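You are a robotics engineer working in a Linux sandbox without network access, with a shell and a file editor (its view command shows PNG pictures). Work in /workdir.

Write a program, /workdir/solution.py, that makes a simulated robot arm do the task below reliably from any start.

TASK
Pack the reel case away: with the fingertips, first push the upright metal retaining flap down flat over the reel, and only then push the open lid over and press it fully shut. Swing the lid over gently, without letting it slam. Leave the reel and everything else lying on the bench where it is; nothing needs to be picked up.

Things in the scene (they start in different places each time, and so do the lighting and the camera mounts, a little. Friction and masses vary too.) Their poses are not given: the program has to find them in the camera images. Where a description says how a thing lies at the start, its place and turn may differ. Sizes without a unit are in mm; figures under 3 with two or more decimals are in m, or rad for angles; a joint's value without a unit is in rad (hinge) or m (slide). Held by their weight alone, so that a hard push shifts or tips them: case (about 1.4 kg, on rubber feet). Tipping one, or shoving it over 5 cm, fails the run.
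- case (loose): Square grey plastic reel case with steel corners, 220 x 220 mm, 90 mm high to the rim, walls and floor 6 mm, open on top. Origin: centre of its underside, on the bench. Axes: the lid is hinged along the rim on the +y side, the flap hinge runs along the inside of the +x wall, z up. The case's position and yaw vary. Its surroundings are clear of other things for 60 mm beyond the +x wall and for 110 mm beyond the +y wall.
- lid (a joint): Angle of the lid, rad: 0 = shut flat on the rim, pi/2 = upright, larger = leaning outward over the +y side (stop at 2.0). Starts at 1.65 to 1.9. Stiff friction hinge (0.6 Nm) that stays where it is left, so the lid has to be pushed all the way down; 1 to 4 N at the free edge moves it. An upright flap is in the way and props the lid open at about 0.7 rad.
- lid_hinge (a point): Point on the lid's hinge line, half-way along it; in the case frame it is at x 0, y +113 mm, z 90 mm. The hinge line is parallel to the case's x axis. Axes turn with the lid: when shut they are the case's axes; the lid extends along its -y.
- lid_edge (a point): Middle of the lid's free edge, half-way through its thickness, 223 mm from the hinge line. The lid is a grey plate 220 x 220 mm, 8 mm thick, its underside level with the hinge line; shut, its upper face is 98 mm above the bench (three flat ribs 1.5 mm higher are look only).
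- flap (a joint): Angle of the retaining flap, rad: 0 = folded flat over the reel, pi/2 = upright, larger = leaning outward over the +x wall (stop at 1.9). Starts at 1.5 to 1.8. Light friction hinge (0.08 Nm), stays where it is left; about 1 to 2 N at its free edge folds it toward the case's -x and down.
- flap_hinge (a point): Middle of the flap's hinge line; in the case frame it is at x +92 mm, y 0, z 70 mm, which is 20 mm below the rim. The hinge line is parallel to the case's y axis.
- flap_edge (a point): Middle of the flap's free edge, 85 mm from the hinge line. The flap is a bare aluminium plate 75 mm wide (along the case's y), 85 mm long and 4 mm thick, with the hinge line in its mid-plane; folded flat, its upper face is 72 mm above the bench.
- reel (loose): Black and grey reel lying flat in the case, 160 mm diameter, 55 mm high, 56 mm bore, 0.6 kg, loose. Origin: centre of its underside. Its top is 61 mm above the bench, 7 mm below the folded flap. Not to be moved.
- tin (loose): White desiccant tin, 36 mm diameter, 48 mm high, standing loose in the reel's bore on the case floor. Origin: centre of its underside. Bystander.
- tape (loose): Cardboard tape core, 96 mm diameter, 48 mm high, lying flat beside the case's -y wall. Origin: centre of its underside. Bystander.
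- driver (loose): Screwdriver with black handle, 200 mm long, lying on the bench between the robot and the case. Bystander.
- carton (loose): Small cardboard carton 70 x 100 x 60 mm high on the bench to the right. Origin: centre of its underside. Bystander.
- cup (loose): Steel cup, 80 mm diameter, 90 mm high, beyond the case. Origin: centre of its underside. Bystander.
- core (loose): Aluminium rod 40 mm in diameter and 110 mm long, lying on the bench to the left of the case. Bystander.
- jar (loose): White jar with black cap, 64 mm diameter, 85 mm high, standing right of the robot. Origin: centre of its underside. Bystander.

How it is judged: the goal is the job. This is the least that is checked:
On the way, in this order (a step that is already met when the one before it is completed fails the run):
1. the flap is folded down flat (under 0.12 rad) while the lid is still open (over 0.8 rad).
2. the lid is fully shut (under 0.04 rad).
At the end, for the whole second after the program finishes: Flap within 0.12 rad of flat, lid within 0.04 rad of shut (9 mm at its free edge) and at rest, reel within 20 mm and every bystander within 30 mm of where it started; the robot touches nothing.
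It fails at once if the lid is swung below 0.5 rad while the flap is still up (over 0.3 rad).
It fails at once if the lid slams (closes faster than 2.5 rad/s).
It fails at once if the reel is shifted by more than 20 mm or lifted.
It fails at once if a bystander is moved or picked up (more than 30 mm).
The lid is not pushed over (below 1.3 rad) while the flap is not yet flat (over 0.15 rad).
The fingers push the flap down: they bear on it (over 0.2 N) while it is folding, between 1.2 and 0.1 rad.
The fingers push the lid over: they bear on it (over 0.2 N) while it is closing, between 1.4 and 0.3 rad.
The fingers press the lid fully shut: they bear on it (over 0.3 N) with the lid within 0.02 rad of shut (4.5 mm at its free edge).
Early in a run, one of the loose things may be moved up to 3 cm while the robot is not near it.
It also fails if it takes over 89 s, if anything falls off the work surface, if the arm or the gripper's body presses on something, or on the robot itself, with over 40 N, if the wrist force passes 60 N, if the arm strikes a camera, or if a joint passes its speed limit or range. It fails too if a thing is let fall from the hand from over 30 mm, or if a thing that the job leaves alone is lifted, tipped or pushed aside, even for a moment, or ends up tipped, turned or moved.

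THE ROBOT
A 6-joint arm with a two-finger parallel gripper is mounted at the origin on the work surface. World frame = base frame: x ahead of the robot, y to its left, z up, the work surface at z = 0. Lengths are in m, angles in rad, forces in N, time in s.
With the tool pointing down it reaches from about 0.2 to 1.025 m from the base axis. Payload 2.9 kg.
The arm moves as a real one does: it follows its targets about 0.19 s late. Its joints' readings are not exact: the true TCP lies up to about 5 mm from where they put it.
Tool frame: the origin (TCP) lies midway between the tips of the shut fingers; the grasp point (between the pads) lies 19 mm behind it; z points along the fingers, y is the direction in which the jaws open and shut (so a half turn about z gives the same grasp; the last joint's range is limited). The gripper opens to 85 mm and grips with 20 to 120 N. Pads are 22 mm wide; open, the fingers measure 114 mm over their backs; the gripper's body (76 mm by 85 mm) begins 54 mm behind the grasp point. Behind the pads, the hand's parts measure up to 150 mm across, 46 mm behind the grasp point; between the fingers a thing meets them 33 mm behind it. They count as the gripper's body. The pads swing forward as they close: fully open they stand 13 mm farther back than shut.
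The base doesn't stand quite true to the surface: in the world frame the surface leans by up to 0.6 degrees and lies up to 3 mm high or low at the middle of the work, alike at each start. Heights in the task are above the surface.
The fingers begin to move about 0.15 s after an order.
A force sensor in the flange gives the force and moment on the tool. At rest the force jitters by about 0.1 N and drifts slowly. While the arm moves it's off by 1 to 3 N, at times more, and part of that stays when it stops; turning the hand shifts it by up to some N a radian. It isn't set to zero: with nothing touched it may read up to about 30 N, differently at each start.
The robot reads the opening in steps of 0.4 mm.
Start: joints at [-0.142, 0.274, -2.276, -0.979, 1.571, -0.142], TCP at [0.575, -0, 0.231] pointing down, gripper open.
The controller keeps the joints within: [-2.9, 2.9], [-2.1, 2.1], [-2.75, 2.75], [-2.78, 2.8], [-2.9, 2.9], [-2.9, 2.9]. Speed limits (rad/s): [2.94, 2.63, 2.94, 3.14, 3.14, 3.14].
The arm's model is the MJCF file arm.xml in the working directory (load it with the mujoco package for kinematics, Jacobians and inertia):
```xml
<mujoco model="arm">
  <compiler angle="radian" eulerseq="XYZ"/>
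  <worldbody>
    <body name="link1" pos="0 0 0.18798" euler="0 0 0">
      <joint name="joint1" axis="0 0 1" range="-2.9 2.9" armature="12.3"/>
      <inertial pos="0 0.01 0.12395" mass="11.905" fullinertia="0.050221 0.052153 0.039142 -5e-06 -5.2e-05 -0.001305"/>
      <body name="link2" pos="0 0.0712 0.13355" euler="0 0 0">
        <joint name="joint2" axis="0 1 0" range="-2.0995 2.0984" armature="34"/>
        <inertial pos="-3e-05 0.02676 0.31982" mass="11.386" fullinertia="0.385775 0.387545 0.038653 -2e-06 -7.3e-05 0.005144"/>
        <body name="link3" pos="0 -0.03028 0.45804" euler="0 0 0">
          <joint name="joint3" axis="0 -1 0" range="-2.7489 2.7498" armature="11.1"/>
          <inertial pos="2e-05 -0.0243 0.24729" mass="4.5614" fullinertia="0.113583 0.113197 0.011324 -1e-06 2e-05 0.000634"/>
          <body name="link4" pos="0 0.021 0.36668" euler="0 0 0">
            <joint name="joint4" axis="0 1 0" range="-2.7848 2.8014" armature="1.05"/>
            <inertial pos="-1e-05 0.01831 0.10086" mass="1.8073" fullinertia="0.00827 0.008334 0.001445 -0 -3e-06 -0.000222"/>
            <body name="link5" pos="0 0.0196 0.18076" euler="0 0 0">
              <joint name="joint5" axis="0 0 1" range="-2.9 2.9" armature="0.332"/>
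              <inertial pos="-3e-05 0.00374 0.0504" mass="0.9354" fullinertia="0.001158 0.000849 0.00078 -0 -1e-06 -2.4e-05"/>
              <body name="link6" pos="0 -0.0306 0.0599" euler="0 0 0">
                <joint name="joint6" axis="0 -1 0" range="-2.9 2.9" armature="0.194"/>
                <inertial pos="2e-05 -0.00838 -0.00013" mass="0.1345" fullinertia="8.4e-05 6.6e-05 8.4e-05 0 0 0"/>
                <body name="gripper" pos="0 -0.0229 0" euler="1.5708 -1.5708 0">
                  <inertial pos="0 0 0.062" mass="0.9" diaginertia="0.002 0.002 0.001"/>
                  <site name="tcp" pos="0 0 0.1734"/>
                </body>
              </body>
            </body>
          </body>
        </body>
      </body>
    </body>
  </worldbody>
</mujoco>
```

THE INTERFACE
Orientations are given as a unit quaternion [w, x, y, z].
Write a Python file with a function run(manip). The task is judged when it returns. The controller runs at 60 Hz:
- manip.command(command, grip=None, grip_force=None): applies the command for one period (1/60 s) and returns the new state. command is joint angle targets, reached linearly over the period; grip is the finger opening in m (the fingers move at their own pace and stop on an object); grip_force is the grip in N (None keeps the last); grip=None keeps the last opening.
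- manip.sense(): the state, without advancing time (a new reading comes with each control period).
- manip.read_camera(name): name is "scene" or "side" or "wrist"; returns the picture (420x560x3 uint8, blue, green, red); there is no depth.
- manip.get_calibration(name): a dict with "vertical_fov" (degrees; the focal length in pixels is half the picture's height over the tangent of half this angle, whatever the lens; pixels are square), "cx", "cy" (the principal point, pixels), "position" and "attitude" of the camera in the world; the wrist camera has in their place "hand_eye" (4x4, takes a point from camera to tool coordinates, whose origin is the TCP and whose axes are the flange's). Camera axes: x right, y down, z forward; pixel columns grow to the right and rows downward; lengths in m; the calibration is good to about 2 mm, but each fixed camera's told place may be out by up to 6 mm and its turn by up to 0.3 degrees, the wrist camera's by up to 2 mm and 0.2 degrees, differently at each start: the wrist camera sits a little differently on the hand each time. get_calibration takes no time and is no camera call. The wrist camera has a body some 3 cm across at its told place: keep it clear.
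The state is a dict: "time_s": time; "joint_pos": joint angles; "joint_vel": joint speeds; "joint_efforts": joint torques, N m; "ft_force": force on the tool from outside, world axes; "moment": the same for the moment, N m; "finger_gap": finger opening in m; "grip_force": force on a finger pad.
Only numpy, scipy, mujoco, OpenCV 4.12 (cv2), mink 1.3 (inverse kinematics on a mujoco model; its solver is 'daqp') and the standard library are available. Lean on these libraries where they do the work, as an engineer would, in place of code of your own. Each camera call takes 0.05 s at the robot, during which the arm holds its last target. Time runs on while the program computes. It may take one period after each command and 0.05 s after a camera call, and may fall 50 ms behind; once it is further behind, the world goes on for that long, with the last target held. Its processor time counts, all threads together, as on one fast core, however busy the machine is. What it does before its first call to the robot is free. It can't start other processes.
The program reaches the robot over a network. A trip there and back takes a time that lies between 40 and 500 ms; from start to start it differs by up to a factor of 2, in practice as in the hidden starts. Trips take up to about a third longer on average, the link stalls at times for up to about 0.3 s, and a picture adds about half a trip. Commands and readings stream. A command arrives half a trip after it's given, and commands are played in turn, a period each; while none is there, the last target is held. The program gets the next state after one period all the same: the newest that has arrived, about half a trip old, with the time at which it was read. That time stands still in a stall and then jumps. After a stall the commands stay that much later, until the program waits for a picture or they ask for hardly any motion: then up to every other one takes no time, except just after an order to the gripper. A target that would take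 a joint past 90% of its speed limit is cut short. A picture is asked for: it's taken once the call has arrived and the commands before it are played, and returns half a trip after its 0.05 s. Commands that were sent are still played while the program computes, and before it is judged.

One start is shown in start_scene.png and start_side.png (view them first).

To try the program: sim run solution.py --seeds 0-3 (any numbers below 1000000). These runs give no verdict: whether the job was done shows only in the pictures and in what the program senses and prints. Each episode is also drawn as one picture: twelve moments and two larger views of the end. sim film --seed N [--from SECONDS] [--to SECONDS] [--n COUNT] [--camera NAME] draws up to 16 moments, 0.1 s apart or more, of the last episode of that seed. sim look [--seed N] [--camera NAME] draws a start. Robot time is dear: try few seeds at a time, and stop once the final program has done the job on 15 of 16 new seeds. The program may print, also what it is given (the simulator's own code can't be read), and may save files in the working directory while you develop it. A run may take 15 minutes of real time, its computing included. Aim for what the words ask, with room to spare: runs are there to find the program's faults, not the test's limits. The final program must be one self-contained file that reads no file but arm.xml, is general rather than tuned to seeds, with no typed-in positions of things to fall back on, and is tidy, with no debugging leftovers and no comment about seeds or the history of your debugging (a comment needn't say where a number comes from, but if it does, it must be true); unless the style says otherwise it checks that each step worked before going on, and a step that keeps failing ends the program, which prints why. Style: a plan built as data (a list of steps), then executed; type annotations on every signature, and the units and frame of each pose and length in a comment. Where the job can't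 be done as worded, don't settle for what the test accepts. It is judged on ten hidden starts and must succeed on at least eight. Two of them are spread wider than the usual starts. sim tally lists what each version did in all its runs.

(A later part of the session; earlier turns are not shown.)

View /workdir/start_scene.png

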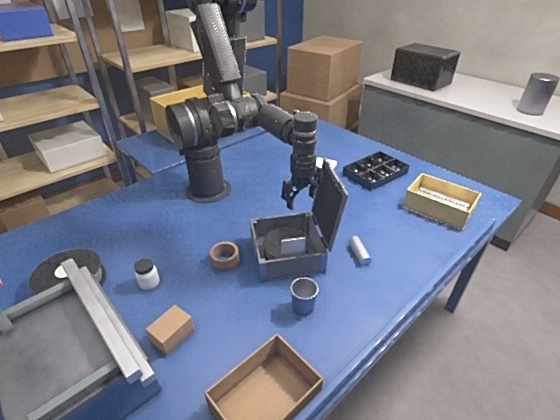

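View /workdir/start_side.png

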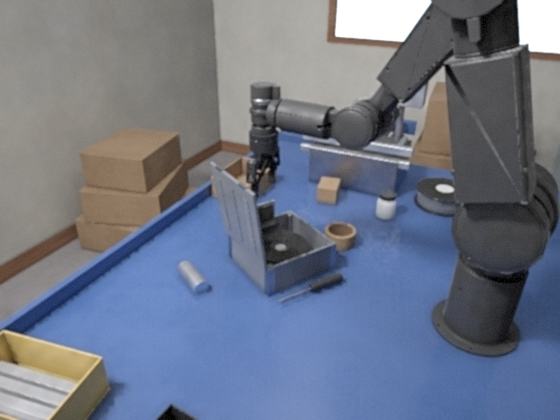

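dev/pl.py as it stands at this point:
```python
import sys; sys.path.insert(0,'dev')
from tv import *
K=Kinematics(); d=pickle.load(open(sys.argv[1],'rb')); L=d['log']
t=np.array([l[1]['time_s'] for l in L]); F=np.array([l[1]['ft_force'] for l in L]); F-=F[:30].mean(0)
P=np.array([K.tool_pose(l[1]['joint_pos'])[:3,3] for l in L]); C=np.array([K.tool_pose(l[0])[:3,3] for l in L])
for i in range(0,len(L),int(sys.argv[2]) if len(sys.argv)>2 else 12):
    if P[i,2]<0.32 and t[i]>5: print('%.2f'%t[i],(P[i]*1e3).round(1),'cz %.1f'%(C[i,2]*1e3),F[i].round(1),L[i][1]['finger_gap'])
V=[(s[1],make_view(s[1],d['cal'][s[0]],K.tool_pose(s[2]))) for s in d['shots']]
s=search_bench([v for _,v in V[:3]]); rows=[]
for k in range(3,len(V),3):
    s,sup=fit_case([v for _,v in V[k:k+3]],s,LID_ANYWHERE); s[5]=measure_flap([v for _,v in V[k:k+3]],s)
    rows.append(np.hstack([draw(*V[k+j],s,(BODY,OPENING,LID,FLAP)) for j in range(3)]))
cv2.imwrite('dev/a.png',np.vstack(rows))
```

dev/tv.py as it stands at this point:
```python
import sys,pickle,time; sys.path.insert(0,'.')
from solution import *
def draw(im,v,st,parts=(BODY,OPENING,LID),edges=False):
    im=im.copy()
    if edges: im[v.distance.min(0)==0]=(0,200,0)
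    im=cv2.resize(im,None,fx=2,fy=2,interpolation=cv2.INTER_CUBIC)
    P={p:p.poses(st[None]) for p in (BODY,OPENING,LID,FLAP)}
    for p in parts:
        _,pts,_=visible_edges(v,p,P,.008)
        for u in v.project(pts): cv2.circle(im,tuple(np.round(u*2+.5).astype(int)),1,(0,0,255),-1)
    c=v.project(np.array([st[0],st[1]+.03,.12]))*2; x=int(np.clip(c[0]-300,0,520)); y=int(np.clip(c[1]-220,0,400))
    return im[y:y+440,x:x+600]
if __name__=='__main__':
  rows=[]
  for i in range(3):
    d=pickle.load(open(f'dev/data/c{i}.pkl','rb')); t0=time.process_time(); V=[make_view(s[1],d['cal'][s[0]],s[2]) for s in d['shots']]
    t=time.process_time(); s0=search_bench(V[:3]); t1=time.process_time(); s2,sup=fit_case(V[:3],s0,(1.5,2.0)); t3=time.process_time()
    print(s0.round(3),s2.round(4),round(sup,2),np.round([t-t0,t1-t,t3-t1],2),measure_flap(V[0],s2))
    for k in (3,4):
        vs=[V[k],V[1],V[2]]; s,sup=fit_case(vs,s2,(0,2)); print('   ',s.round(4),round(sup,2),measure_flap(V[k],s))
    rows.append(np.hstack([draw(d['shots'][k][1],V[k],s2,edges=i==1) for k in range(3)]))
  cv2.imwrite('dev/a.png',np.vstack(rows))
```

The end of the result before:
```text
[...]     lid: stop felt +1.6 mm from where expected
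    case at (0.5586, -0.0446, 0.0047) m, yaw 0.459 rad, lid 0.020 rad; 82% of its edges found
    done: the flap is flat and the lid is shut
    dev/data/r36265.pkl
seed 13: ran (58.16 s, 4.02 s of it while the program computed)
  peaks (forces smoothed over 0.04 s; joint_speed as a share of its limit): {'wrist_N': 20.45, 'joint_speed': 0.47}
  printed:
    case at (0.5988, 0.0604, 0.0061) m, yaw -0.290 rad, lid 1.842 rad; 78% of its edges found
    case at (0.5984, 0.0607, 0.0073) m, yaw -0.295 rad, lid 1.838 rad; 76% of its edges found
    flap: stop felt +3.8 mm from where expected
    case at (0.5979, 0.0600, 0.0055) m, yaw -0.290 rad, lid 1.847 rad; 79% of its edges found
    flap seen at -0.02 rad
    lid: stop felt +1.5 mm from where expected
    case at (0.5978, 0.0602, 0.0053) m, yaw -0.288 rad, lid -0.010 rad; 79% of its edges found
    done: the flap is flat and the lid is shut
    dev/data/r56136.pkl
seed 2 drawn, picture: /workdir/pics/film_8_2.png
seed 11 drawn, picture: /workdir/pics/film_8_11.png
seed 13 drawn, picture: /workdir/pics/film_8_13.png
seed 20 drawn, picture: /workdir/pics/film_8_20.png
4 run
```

```bash
cd /workdir; python dev/pl.py dev/data/r07494.pkl 15; sim film --seed 2 --from 13 --to 48 --n 16 --camera side
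```

View /workdir/dev/a.png

View /workdir/pics/film_8_2.png

```text
12.18 [ 547.1 -257.3  298.2] cz 249.2 [ 0.2 -0.4 -0.9] 0.0
12.43 [ 547.1 -257.3  261.8] cz 212.0 [-0.3 -0.3 -0.5] 0.0
12.68 [ 546.9 -257.2  224.3] cz 177.5 [-0.7 -0.9  0.1] 0.0
12.93 [ 546.7 -257.1  187.6] cz 148.6 [-0.2 -1.1 -0.3] 0.0
13.18 [ 546.7 -257.1  157.8] cz 128.1 [-0.4 -0.8 -0.4] 0.0
13.43 [ 547.  -257.3  134.4] cz 118.7 [-0.5 -1.3 -0.8] 0.0
13.68 [ 547.  -257.2  121.3] cz 118.5 [ 0.7 -0.6 -0.8] 0.0
13.93 [ 547.3 -257.4  119.1] cz 118.5 [ 0.6 -0.7 -0.9] 0.0
14.18 [ 547.3 -257.4  119. ] cz 119.6 [ 0.4 -0.7 -0.9] 0.0
14.43 [ 546.7 -257.   118.6] cz 122.2 [ 0.1 -0.7 -0.9] 0.0
14.68 [ 544.4 -255.6  117. ] cz 124.7 [ 0.2 -0.6 -1.1] 0.0
14.93 [ 541.4 -254.1  122.2] cz 127.5 [-0.6 -0.6 -0.9] 0.0
15.18 [ 536.2 -250.7  126.5] cz 129.9 [-0.8 -0.7 -0.7] 0.0
15.43 [ 528.6 -246.   128.6] cz 131.3 [ 0.5 -0.6 -0.3] 0.0
15.68 [ 521.6 -242.5  130.8] cz 131.4 [ 0.5 -0.5 -0.7] 0.0
15.93 [ 512.9 -238.8  131.5] cz 129.8 [2.  0.4 0.5] -0.0
16.18 [ 503.5 -234.3  130.4] cz 126.6 [ 1.9 -0.1  0.5] -0.0
16.43 [ 494.3 -229.6  127.7] cz 121.8 [ 2.1 -0.2 -0.8] -0.0
16.68 [ 485.7 -225.1  123.4] cz 115.9 [ 1.5 -1.  -1. ] -0.0
16.93 [ 478.1 -221.   117.9] cz 109.4 [ 0.7 -2.  -0. ] 0.0
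17.18 [ 471.9 -217.8  112.5] cz 102.8 [ 0.5 -1.1 -0.7] -0.0
17.43 [ 467.8 -215.8  108.5] cz 97.8 [ 1.  -1.6 -0.7] -0.0
17.68 [ 463.3 -213.2  100.1] cz 94.6 [ 0.9 -1.8 -0.1] 0.0
17.93 [ 461.3 -212.    95.8] cz 92.4 [ 0.6 -1.5  0.1] 0.0
18.18 [ 460.  -211.3   93.2] cz 91.6 [ 1.3 -1.4  0.7] 0.0
18.43 [ 459.3 -211.1   91.8] cz 91.6 [ 1.  -0.2  0.9] -0.0
18.68 [ 459.2 -211.1   91.7] cz 91.3 [ 0.7 -0.3  0.8] -0.0
18.93 [ 459.2 -211.1   91.4] cz 90.9 [0.5 0.1 0.6] -0.0
19.18 [ 459.2 -211.1   91. ] cz 90.6 [-0.1  0.4  0.6] -0.0
19.43 [ 459.1 -211.1   90.6] cz 90.2 [-0.4  0.4  0.6] -0.0
19.68 [ 459.2 -211.1   90.3] cz 89.9 [-1.1  0.5  0.6] -0.0
19.93 [ 459.2 -211.1   90. ] cz 89.5 [-1.1  0.5  0.6] -0.0
20.18 [ 459.3 -211.2   89.6] cz 89.1 [-1.2  0.2  0.3] -0.0
20.43 [ 459.3 -211.2   89.3] cz 88.8 [-1.2  0.2  0.5] -0.0
20.68 [ 459.3 -211.1   88.9] cz 88.4 [-1.2  0.2  0.2] -0.0
20.93 [ 459.3 -211.1   88.6] cz 88.1 [-1.2  0.1  0.3] -0.0
21.18 [ 459.3 -211.1   88.2] cz 87.7 [-1.2  0.3  0.4] -0.0
21.43 [ 459.3 -211.1   87.8] cz 87.4 [-1.1  0.3  0.2] -0.0
21.68 [ 459.3 -211.2   87.5] cz 87.0 [-1.   0.   0.4] -0.0
21.93 [ 459.3 -211.2   87.1] cz 86.7 [-1.  -0.2  0.4] -0.0
22.18 [ 459.3 -211.2   86.8] cz 86.3 [-0.7 -0.3  0.6] 0.0
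22.43 [ 459.3 -211.2   86.4] cz 86.0 [-1.  -0.6  0.5] 0.0
22.68 [ 459.3 -211.2   86.1] cz 85.6 [-1.  -0.8  0.3] 0.0
22.93 [ 459.5 -211.    85.8] cz 85.3 [-1.2 -1.1  0.5] 0.0
23.18 [ 459.6 -211.1   85.5] cz 84.9 [-1.4 -0.5  0.8] 0.0
23.43 [ 459.7 -211.2   85.2] cz 84.6 [-1.5 -0.4  0.9] 0.0
23.68 [ 459.3 -210.9   84.6] cz 84.2 [ 0.4 -1.1  1. ] 0.0
23.93 [ 459.4 -210.9   84.3] cz 83.9 [-0.4 -1.2  1.1] 0.0
24.18 [ 459.2 -211.3   83.9] cz 83.5 [0.1 0.4 1.2] -0.0
24.43 [ 459.4 -211.3   83.7] cz 83.2 [-0.9  0.1  1.4] -0.0
24.68 [ 459.5 -211.4   83.4] cz 82.8 [-0.9 -0.4  1.4] -0.0
24.93 [ 459.5 -211.4   83.1] cz 82.5 [-0.8 -0.5  3.3] -0.0
25.18 [ 459.5 -211.4   82.8] cz 82.4 [-0.7 -0.6  8. ] -0.0
25.43 [ 459.6 -211.4   82.7] cz 83.9 [-2.   0.2 11. ] -0.0
25.68 [ 459.5 -211.5   82.7] cz 87.5 [-1.9  0.3 10.8] -0.0
25.93 [ 459.2 -211.3   82.6] cz 90.2 [ 8.  -5.6 14.2] -0.0
26.18 [ 457.  -209.8   83.3] cz 96.6 [-0.2 -1.6 -0.7] -0.0
26.43 [ 455.8 -209.    89.6] cz 125.5 [-0.5 -0.8 -1.4] 0.0
26.68 [ 458.6 -210.8  114.3] cz 171.1 [ 0.4 -0.8 -1. ] 0.0
26.93 [ 458.7 -210.9  154.5] cz 225.8 [-1.1 -0.9 -1.8] 0.0
27.18 [ 459.1 -211.2  206.6] cz 281.7 [-0.  -0.8 -1.1] 0.0
27.43 [ 459.4 -211.3  262.6] cz 331.2 [-1.4 -0.7 -1.1] 0.0
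27.68 [ 459.5 -211.4  315. ] cz 366.5 [ 0.3 -1.  -1.1] 0.0
33.17 [521.1  -6.7 315.1] cz 273.3 [ 0.   0.7 -0.4] 0.0
33.42 [520.4  -6.7 282.4] cz 267.6 [ 0.5  0.5 -0.9] 0.0
33.67 [520.7  -6.4 268.8] cz 267.6 [ 0.1  0.2 -0.3] 0.0
33.92 [521.4  -6.2 268.7] cz 267.6 [ 0.1 -0.  -0.2] 0.0
34.17 [521.2  -6.1 268.1] cz 268.7 [ 0.2 -0.3 -0.4] 0.0
34.42 [520.6  -6.1 267.2] cz 271.1 [ 0.5  0.2 -0.3] 0.0
34.67 [519.3  -8.5 266.7] cz 274.6 [ 0.2  0.9 -1.4] 0.0
34.92 [516.3 -15.7 272.9] cz 278.7 [ 0.2  0.4 -0.9] 0.0
35.17 [511.8 -23.8 277.3] cz 283.1 [-0.   0.9 -1. ] 0.0
35.42 [506.5 -33.7 281.6] cz 287.2 [-0.3  0.3 -0.7] 0.0
35.67 [500.2 -45.1 285.8] cz 290.5 [ 3.6  3.1 -2.8] -0.0
35.92 [492.2 -59.1 289.1] cz 292.6 [ 4.5  2.2 -3. ] 0.0
36.17 [483.8 -74.4 291.5] cz 292.5 [ 2.5  3.5 -3.8] -0.0
36.42 [475.3 -91.2 292.2] cz 290.3 [-0.   3.8 -3.3] -0.0
36.67 [ 466.3 -109.   291. ] cz 285.8 [ 0.1  4.1 -1.1] -0.0
36.92 [ 456.7 -127.3  287.4] cz 279.1 [-0.5  4.1 -1.1] -0.0
37.17 [ 447.  -145.7  281.5] cz 269.9 [ 0.1  3.9 -1.2] -0.0
37.42 [ 437.8 -163.7  275.5] cz 258.7 [ 0.6  3.7 -1.4] -0.0
37.67 [ 428.8 -181.2  265. ] cz 245.5 [-0.1  1.3  2.8] -0.0
37.92 [ 420.1 -196.9  250.2] cz 230.9 [0.6 0.3 2.4] 0.0
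38.17 [ 412.4 -211.1  235.9] cz 215.2 [0.9 0.5 1.1] 0.0
38.42 [ 405.6 -223.7  220.6] cz 198.9 [ 1.6 -0.3  1.3] 0.0
38.67 [ 399.8 -234.4  204.4] cz 183.8 [2.  0.9 0.1] 0.0
38.92 [ 395.  -242.8  188.6] cz 169.8 [1.6 0.9 0.5] 0.0
39.17 [ 391.7 -249.3  174.3] cz 156.6 [ 0.8  1.6 -0.1] -0.0
39.42 [ 389.1 -254.3  160.8] cz 144.8 [0.7 0.9 0.4] -0.0
39.67 [ 387.2 -258.   148.6] cz 134.7 [ 0.8  0.8 -0. ] -0.0
39.92 [ 385.8 -260.7  138. ] cz 126.7 [ 0.5  1.4 -0.1] -0.0
40.17 [ 384.8 -262.4  129.2] cz 120.9 [1.  0.4 0.2] -0.0
40.38 [ 384.3 -263.4  123.4] cz 117.8 [ 1.2  1.4 -0.2] -0.0
40.67 [ 383.9 -264.   118.9] cz 117.2 [0.6 1.4 0.3] -0.0
40.92 [ 383.9 -264.2  117.5] cz 117.2 [ 0.5  2.  -0.1] -0.0
41.17 [ 383.9 -264.3  117.3] cz 116.9 [0.2 1.4 0.1] -0.0
41.42 [ 383.9 -264.2  117.1] cz 116.6 [ 0.2  1.4 -0. ] -0.0
41.67 [ 383.9 -264.3  116.7] cz 116.2 [ 0.3  1.2 -0. ] -0.0
41.92 [ 383.9 -264.3  116.4] cz 115.9 [0.  1.2 0.2] -0.0
42.17 [ 383.8 -264.3  116. ] cz 115.5 [-0.   1.1  0.1] -0.0
42.42 [ 383.9 -264.3  115.6] cz 115.2 [-0.1  0.6  0.5] -0.0
42.67 [ 383.9 -264.3  115.3] cz 114.8 [-0.1  0.4  0.9] -0.0
42.92 [ 383.9 -264.3  114.9] cz 114.5 [-0.5  0.1  0.7] -0.0
43.17 [ 383.8 -264.4  114.6] cz 114.1 [-0.   1.   0.6] -0.0
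43.42 [ 383.8 -264.4  114.3] cz 113.8 [0.1 1.1 0.5] -0.0
43.67 [ 383.8 -264.5  113.9] cz 113.4 [-0.1  1.   0.5] -0.0
43.92 [ 383.8 -264.4  113.6] cz 113.1 [-0.1  0.9  0.5] -0.0
44.17 [ 383.8 -264.5  113.2] cz 112.7 [-0.   0.6  0.3] -0.0
44.42 [ 383.9 -264.5  112.9] cz 112.4 [-0.3  0.5  0.4] -0.0
44.67 [ 383.9 -264.5  112.6] cz 112.0 [-0.5  0.6  0.5] -0.0
44.92 [ 383.8 -264.5  112.2] cz 111.7 [-0.7  0.3  0.8] -0.0
45.17 [ 383.8 -264.5  111.8] cz 111.3 [-0.7  0.2  0.7] -0.0
45.42 [ 383.8 -264.4  111.5] cz 111.0 [-0.6  0.2  0.7] -0.0
45.67 [ 383.9 -264.5  111.2] cz 110.6 [-0.6 -0.   0.5] -0.0
45.92 [ 383.9 -264.5  110.8] cz 110.3 [-0.5  0.1  0.3] -0.0
46.17 [ 384.  -264.3  110.3] cz 109.9 [-0.1 -0.5  0.5] 0.0
46.42 [ 384.  -264.3  110. ] cz 109.5 [-0.  -0.4  0.4] 0.0
46.67 [ 384.  -264.3  109.6] cz 109.2 [-0.  -0.5  0.4] 0.0
46.92 [ 384.1 -264.3  109.4] cz 108.8 [-1.6 -0.1  5.1] -0.0
47.17 [ 384.2 -264.4  109.2] cz 108.7 [-4.3  0.9 10.6] -0.0
47.42 [ 384.2 -264.5  109.1] cz 109.6 [-5.7  1.7 15.2] -0.0
47.67 [ 384.2 -264.4  109.1] cz 113.1 [-6.   1.6 15.5] -0.0
47.92 [ 383.9 -264.2  108.9] cz 116.2 [ 3.6 -3.6 21.7] 0.0
48.17 [ 381.9 -262.8  110.5] cz 120.1 [ 0.6  0.3 -0.7] 0.0
48.42 [ 381.7 -262.7  115.6] cz 147.0 [ 1.3  0.3 -0.9] 0.0
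48.67 [ 382.1 -263.   134.8] cz 193.0 [-0.1  1.2 -1.7] 0.0
48.92 [ 382.4 -263.2  172.8] cz 248.3 [ 0.5  1.4 -1.1] 0.0
49.17 [ 383.1 -263.7  227.4] cz 303.7 [ 0.1  1.  -0.2] 0.0
49.42 [ 383.6 -263.9  281.9] cz 349.6 [ 0.8  1.  -0.7] 0.0
picture: /workdir/pics/part_0_2.png
```

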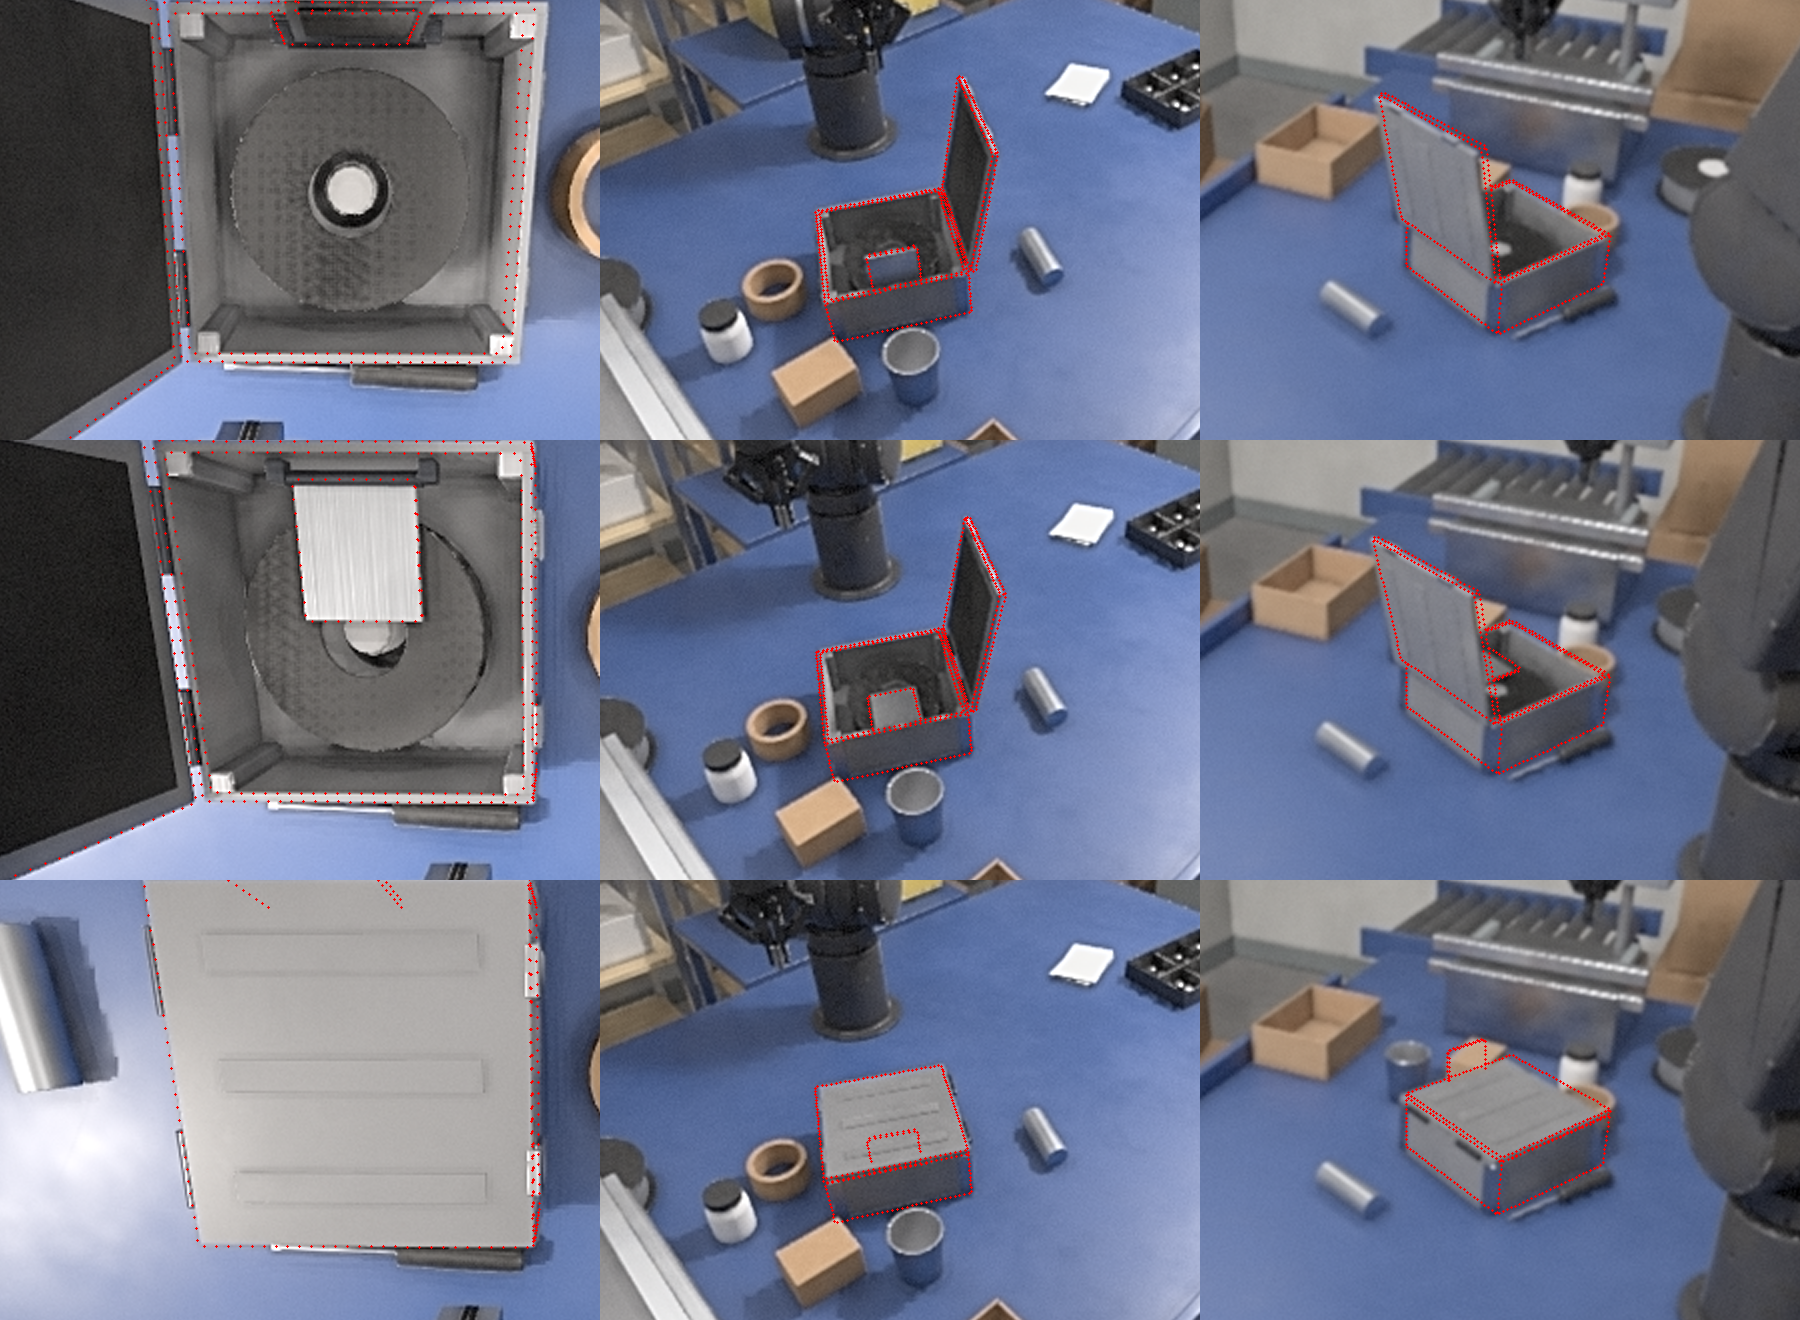

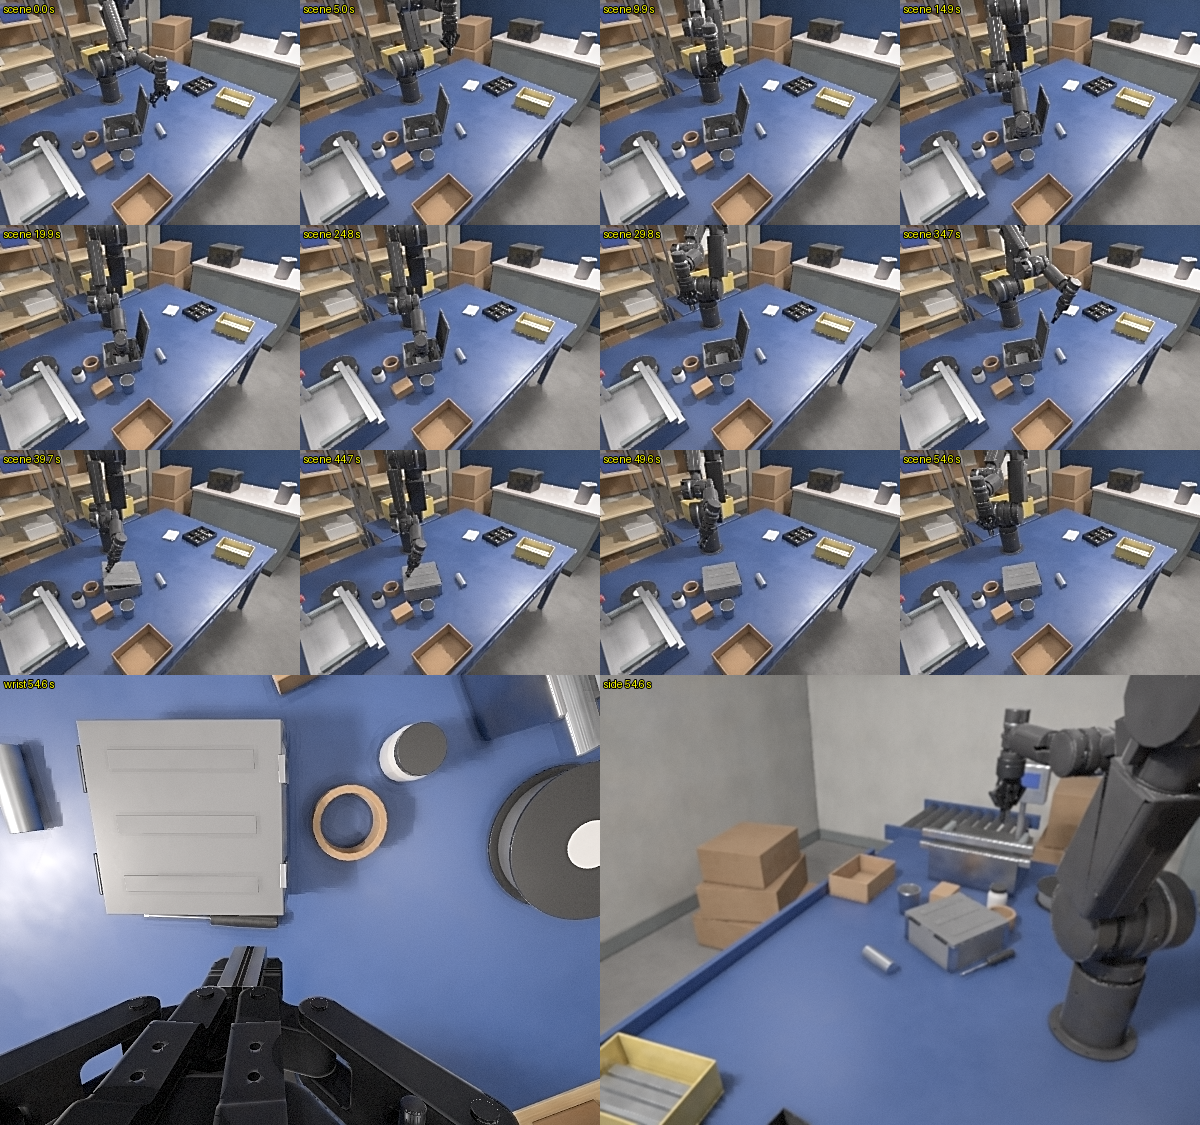

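```bash
cd /workdir; cat > dev/ts.py <<'E'
import sys,glob; sys.path.insert(0,'dev')
from tv import *
K=Kinematics(); rng=np.random.default_rng(1); rows=[]
for f in sorted(glob.glob('dev/data/r*.pkl')):
    d=pickle.load(open(f,'rb')); V=[make_view(s[1],d['cal'][s[0]],K.tool_pose(s[2])) for s in d['shots']]
    g=search_bench(V[:3]); s,sup=fit_case(V[:3],g,LID_OPEN)
    alt=[]
    for k in range(4):
        st=np.array([g+[dx,dy,0,k*np.pi/2+dt,0,0] for dx in np.arange(-3,4)*.015 for dy in np.arange(-3,4)*.015 for dt in np.radians([-10,-2,0,6])])
        alt.append((edge_support(V[:3],st,(BODY,LID),.073,5.).max(),fit_case(V[:3],s+[0,0,0,k*np.pi/2,0,0],LID_OPEN)[1]))
    print(f,'coarse',np.round(alt,2)[:,0],'fine',np.round(alt,2)[:,1])
    for k in (len(V)-6,len(V)-3):
        ref,_=fit_case(V[k:k+3],s,LID_ANYWHERE); E=[]
        for i in range(6):
            a=rng.uniform(0,7); e,sup=fit_case(V[k:k+3],ref+[.03*np.cos(a),.03*np.sin(a),0,rng.uniform(-.15,.15),0,0],LID_ANYWHERE); E.append([*np.abs(e-ref)[[0,1,3,4]],-sup])
        print('   worst',np.max(E,0).round(3))
        if k==len(V)-6:
            A=np.arange(-.1,1.91,.02); sc=edge_support(V[k:k+3],np.array([FLAP.at(ref,a) for a in A]),(FLAP,),.005,1.5); print('   flap',sc[A<.15].max().round(2),sc[A>.15].max().round(2),A[A>.15][sc[A>.15].argmax()].round(2))
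    sc=[x[1][100:360,80:430].astype(int) for x in d['shots'] if x[0]=='scene']
    rows.append(np.hstack([sc[0]]+[np.clip(128+2*(sc[i+1]-sc[i]),0,255) for i in range(3)]).astype(np.uint8))
cv2.imwrite('dev/a.png',np.vstack(rows[:6]))
E
python dev/ts.py
```

View /workdir/dev/a.png

View /workdir/pics/part_0_2.png

```text
dev/data/r07494.pkl coarse [0.92 0.7  0.68 0.65] fine [0.79 0.61 0.6  0.54]
   worst [ 0.     0.     0.001  0.01  -0.77 ]
   flap 0.79 0.64 1.44
   worst [ 0.     0.     0.003  0.004 -0.705]
dev/data/r36265.pkl coarse [0.89 0.58 0.66 0.69] fine [0.85 0.57 0.57 0.6 ]
   worst [ 0.     0.     0.001  0.007 -0.82 ]
   flap 0.81 0.71 0.16
   worst [ 0.     0.     0.003  0.027 -0.82 ]
dev/data/r41975.pkl coarse [0.81 0.58 0.63 0.67] fine [0.81 0.57 0.53 0.55]
   worst [ 0.     0.     0.002  0.012 -0.792]
   flap 0.82 0.67 1.44
   worst [ 0.     0.     0.005  0.025 -0.811]
dev/data/r56136.pkl coarse [0.88 0.63 0.62 0.73] fine [0.78 0.58 0.59 0.6 ]
   worst [ 0.     0.     0.001  0.005 -0.788]
   flap 0.79 0.58 0.16
   worst [ 0.     0.     0.003  0.037 -0.787]
dev/data/r61764.pkl coarse [0.85 0.62 0.63 0.7 ] fine [0.78 0.59 0.53 0.56]
   worst [ 0.     0.     0.002  0.01  -0.775]
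   flap 0.8 0.66 0.16
   worst [ 0.     0.     0.002  0.001 -0.749]
```

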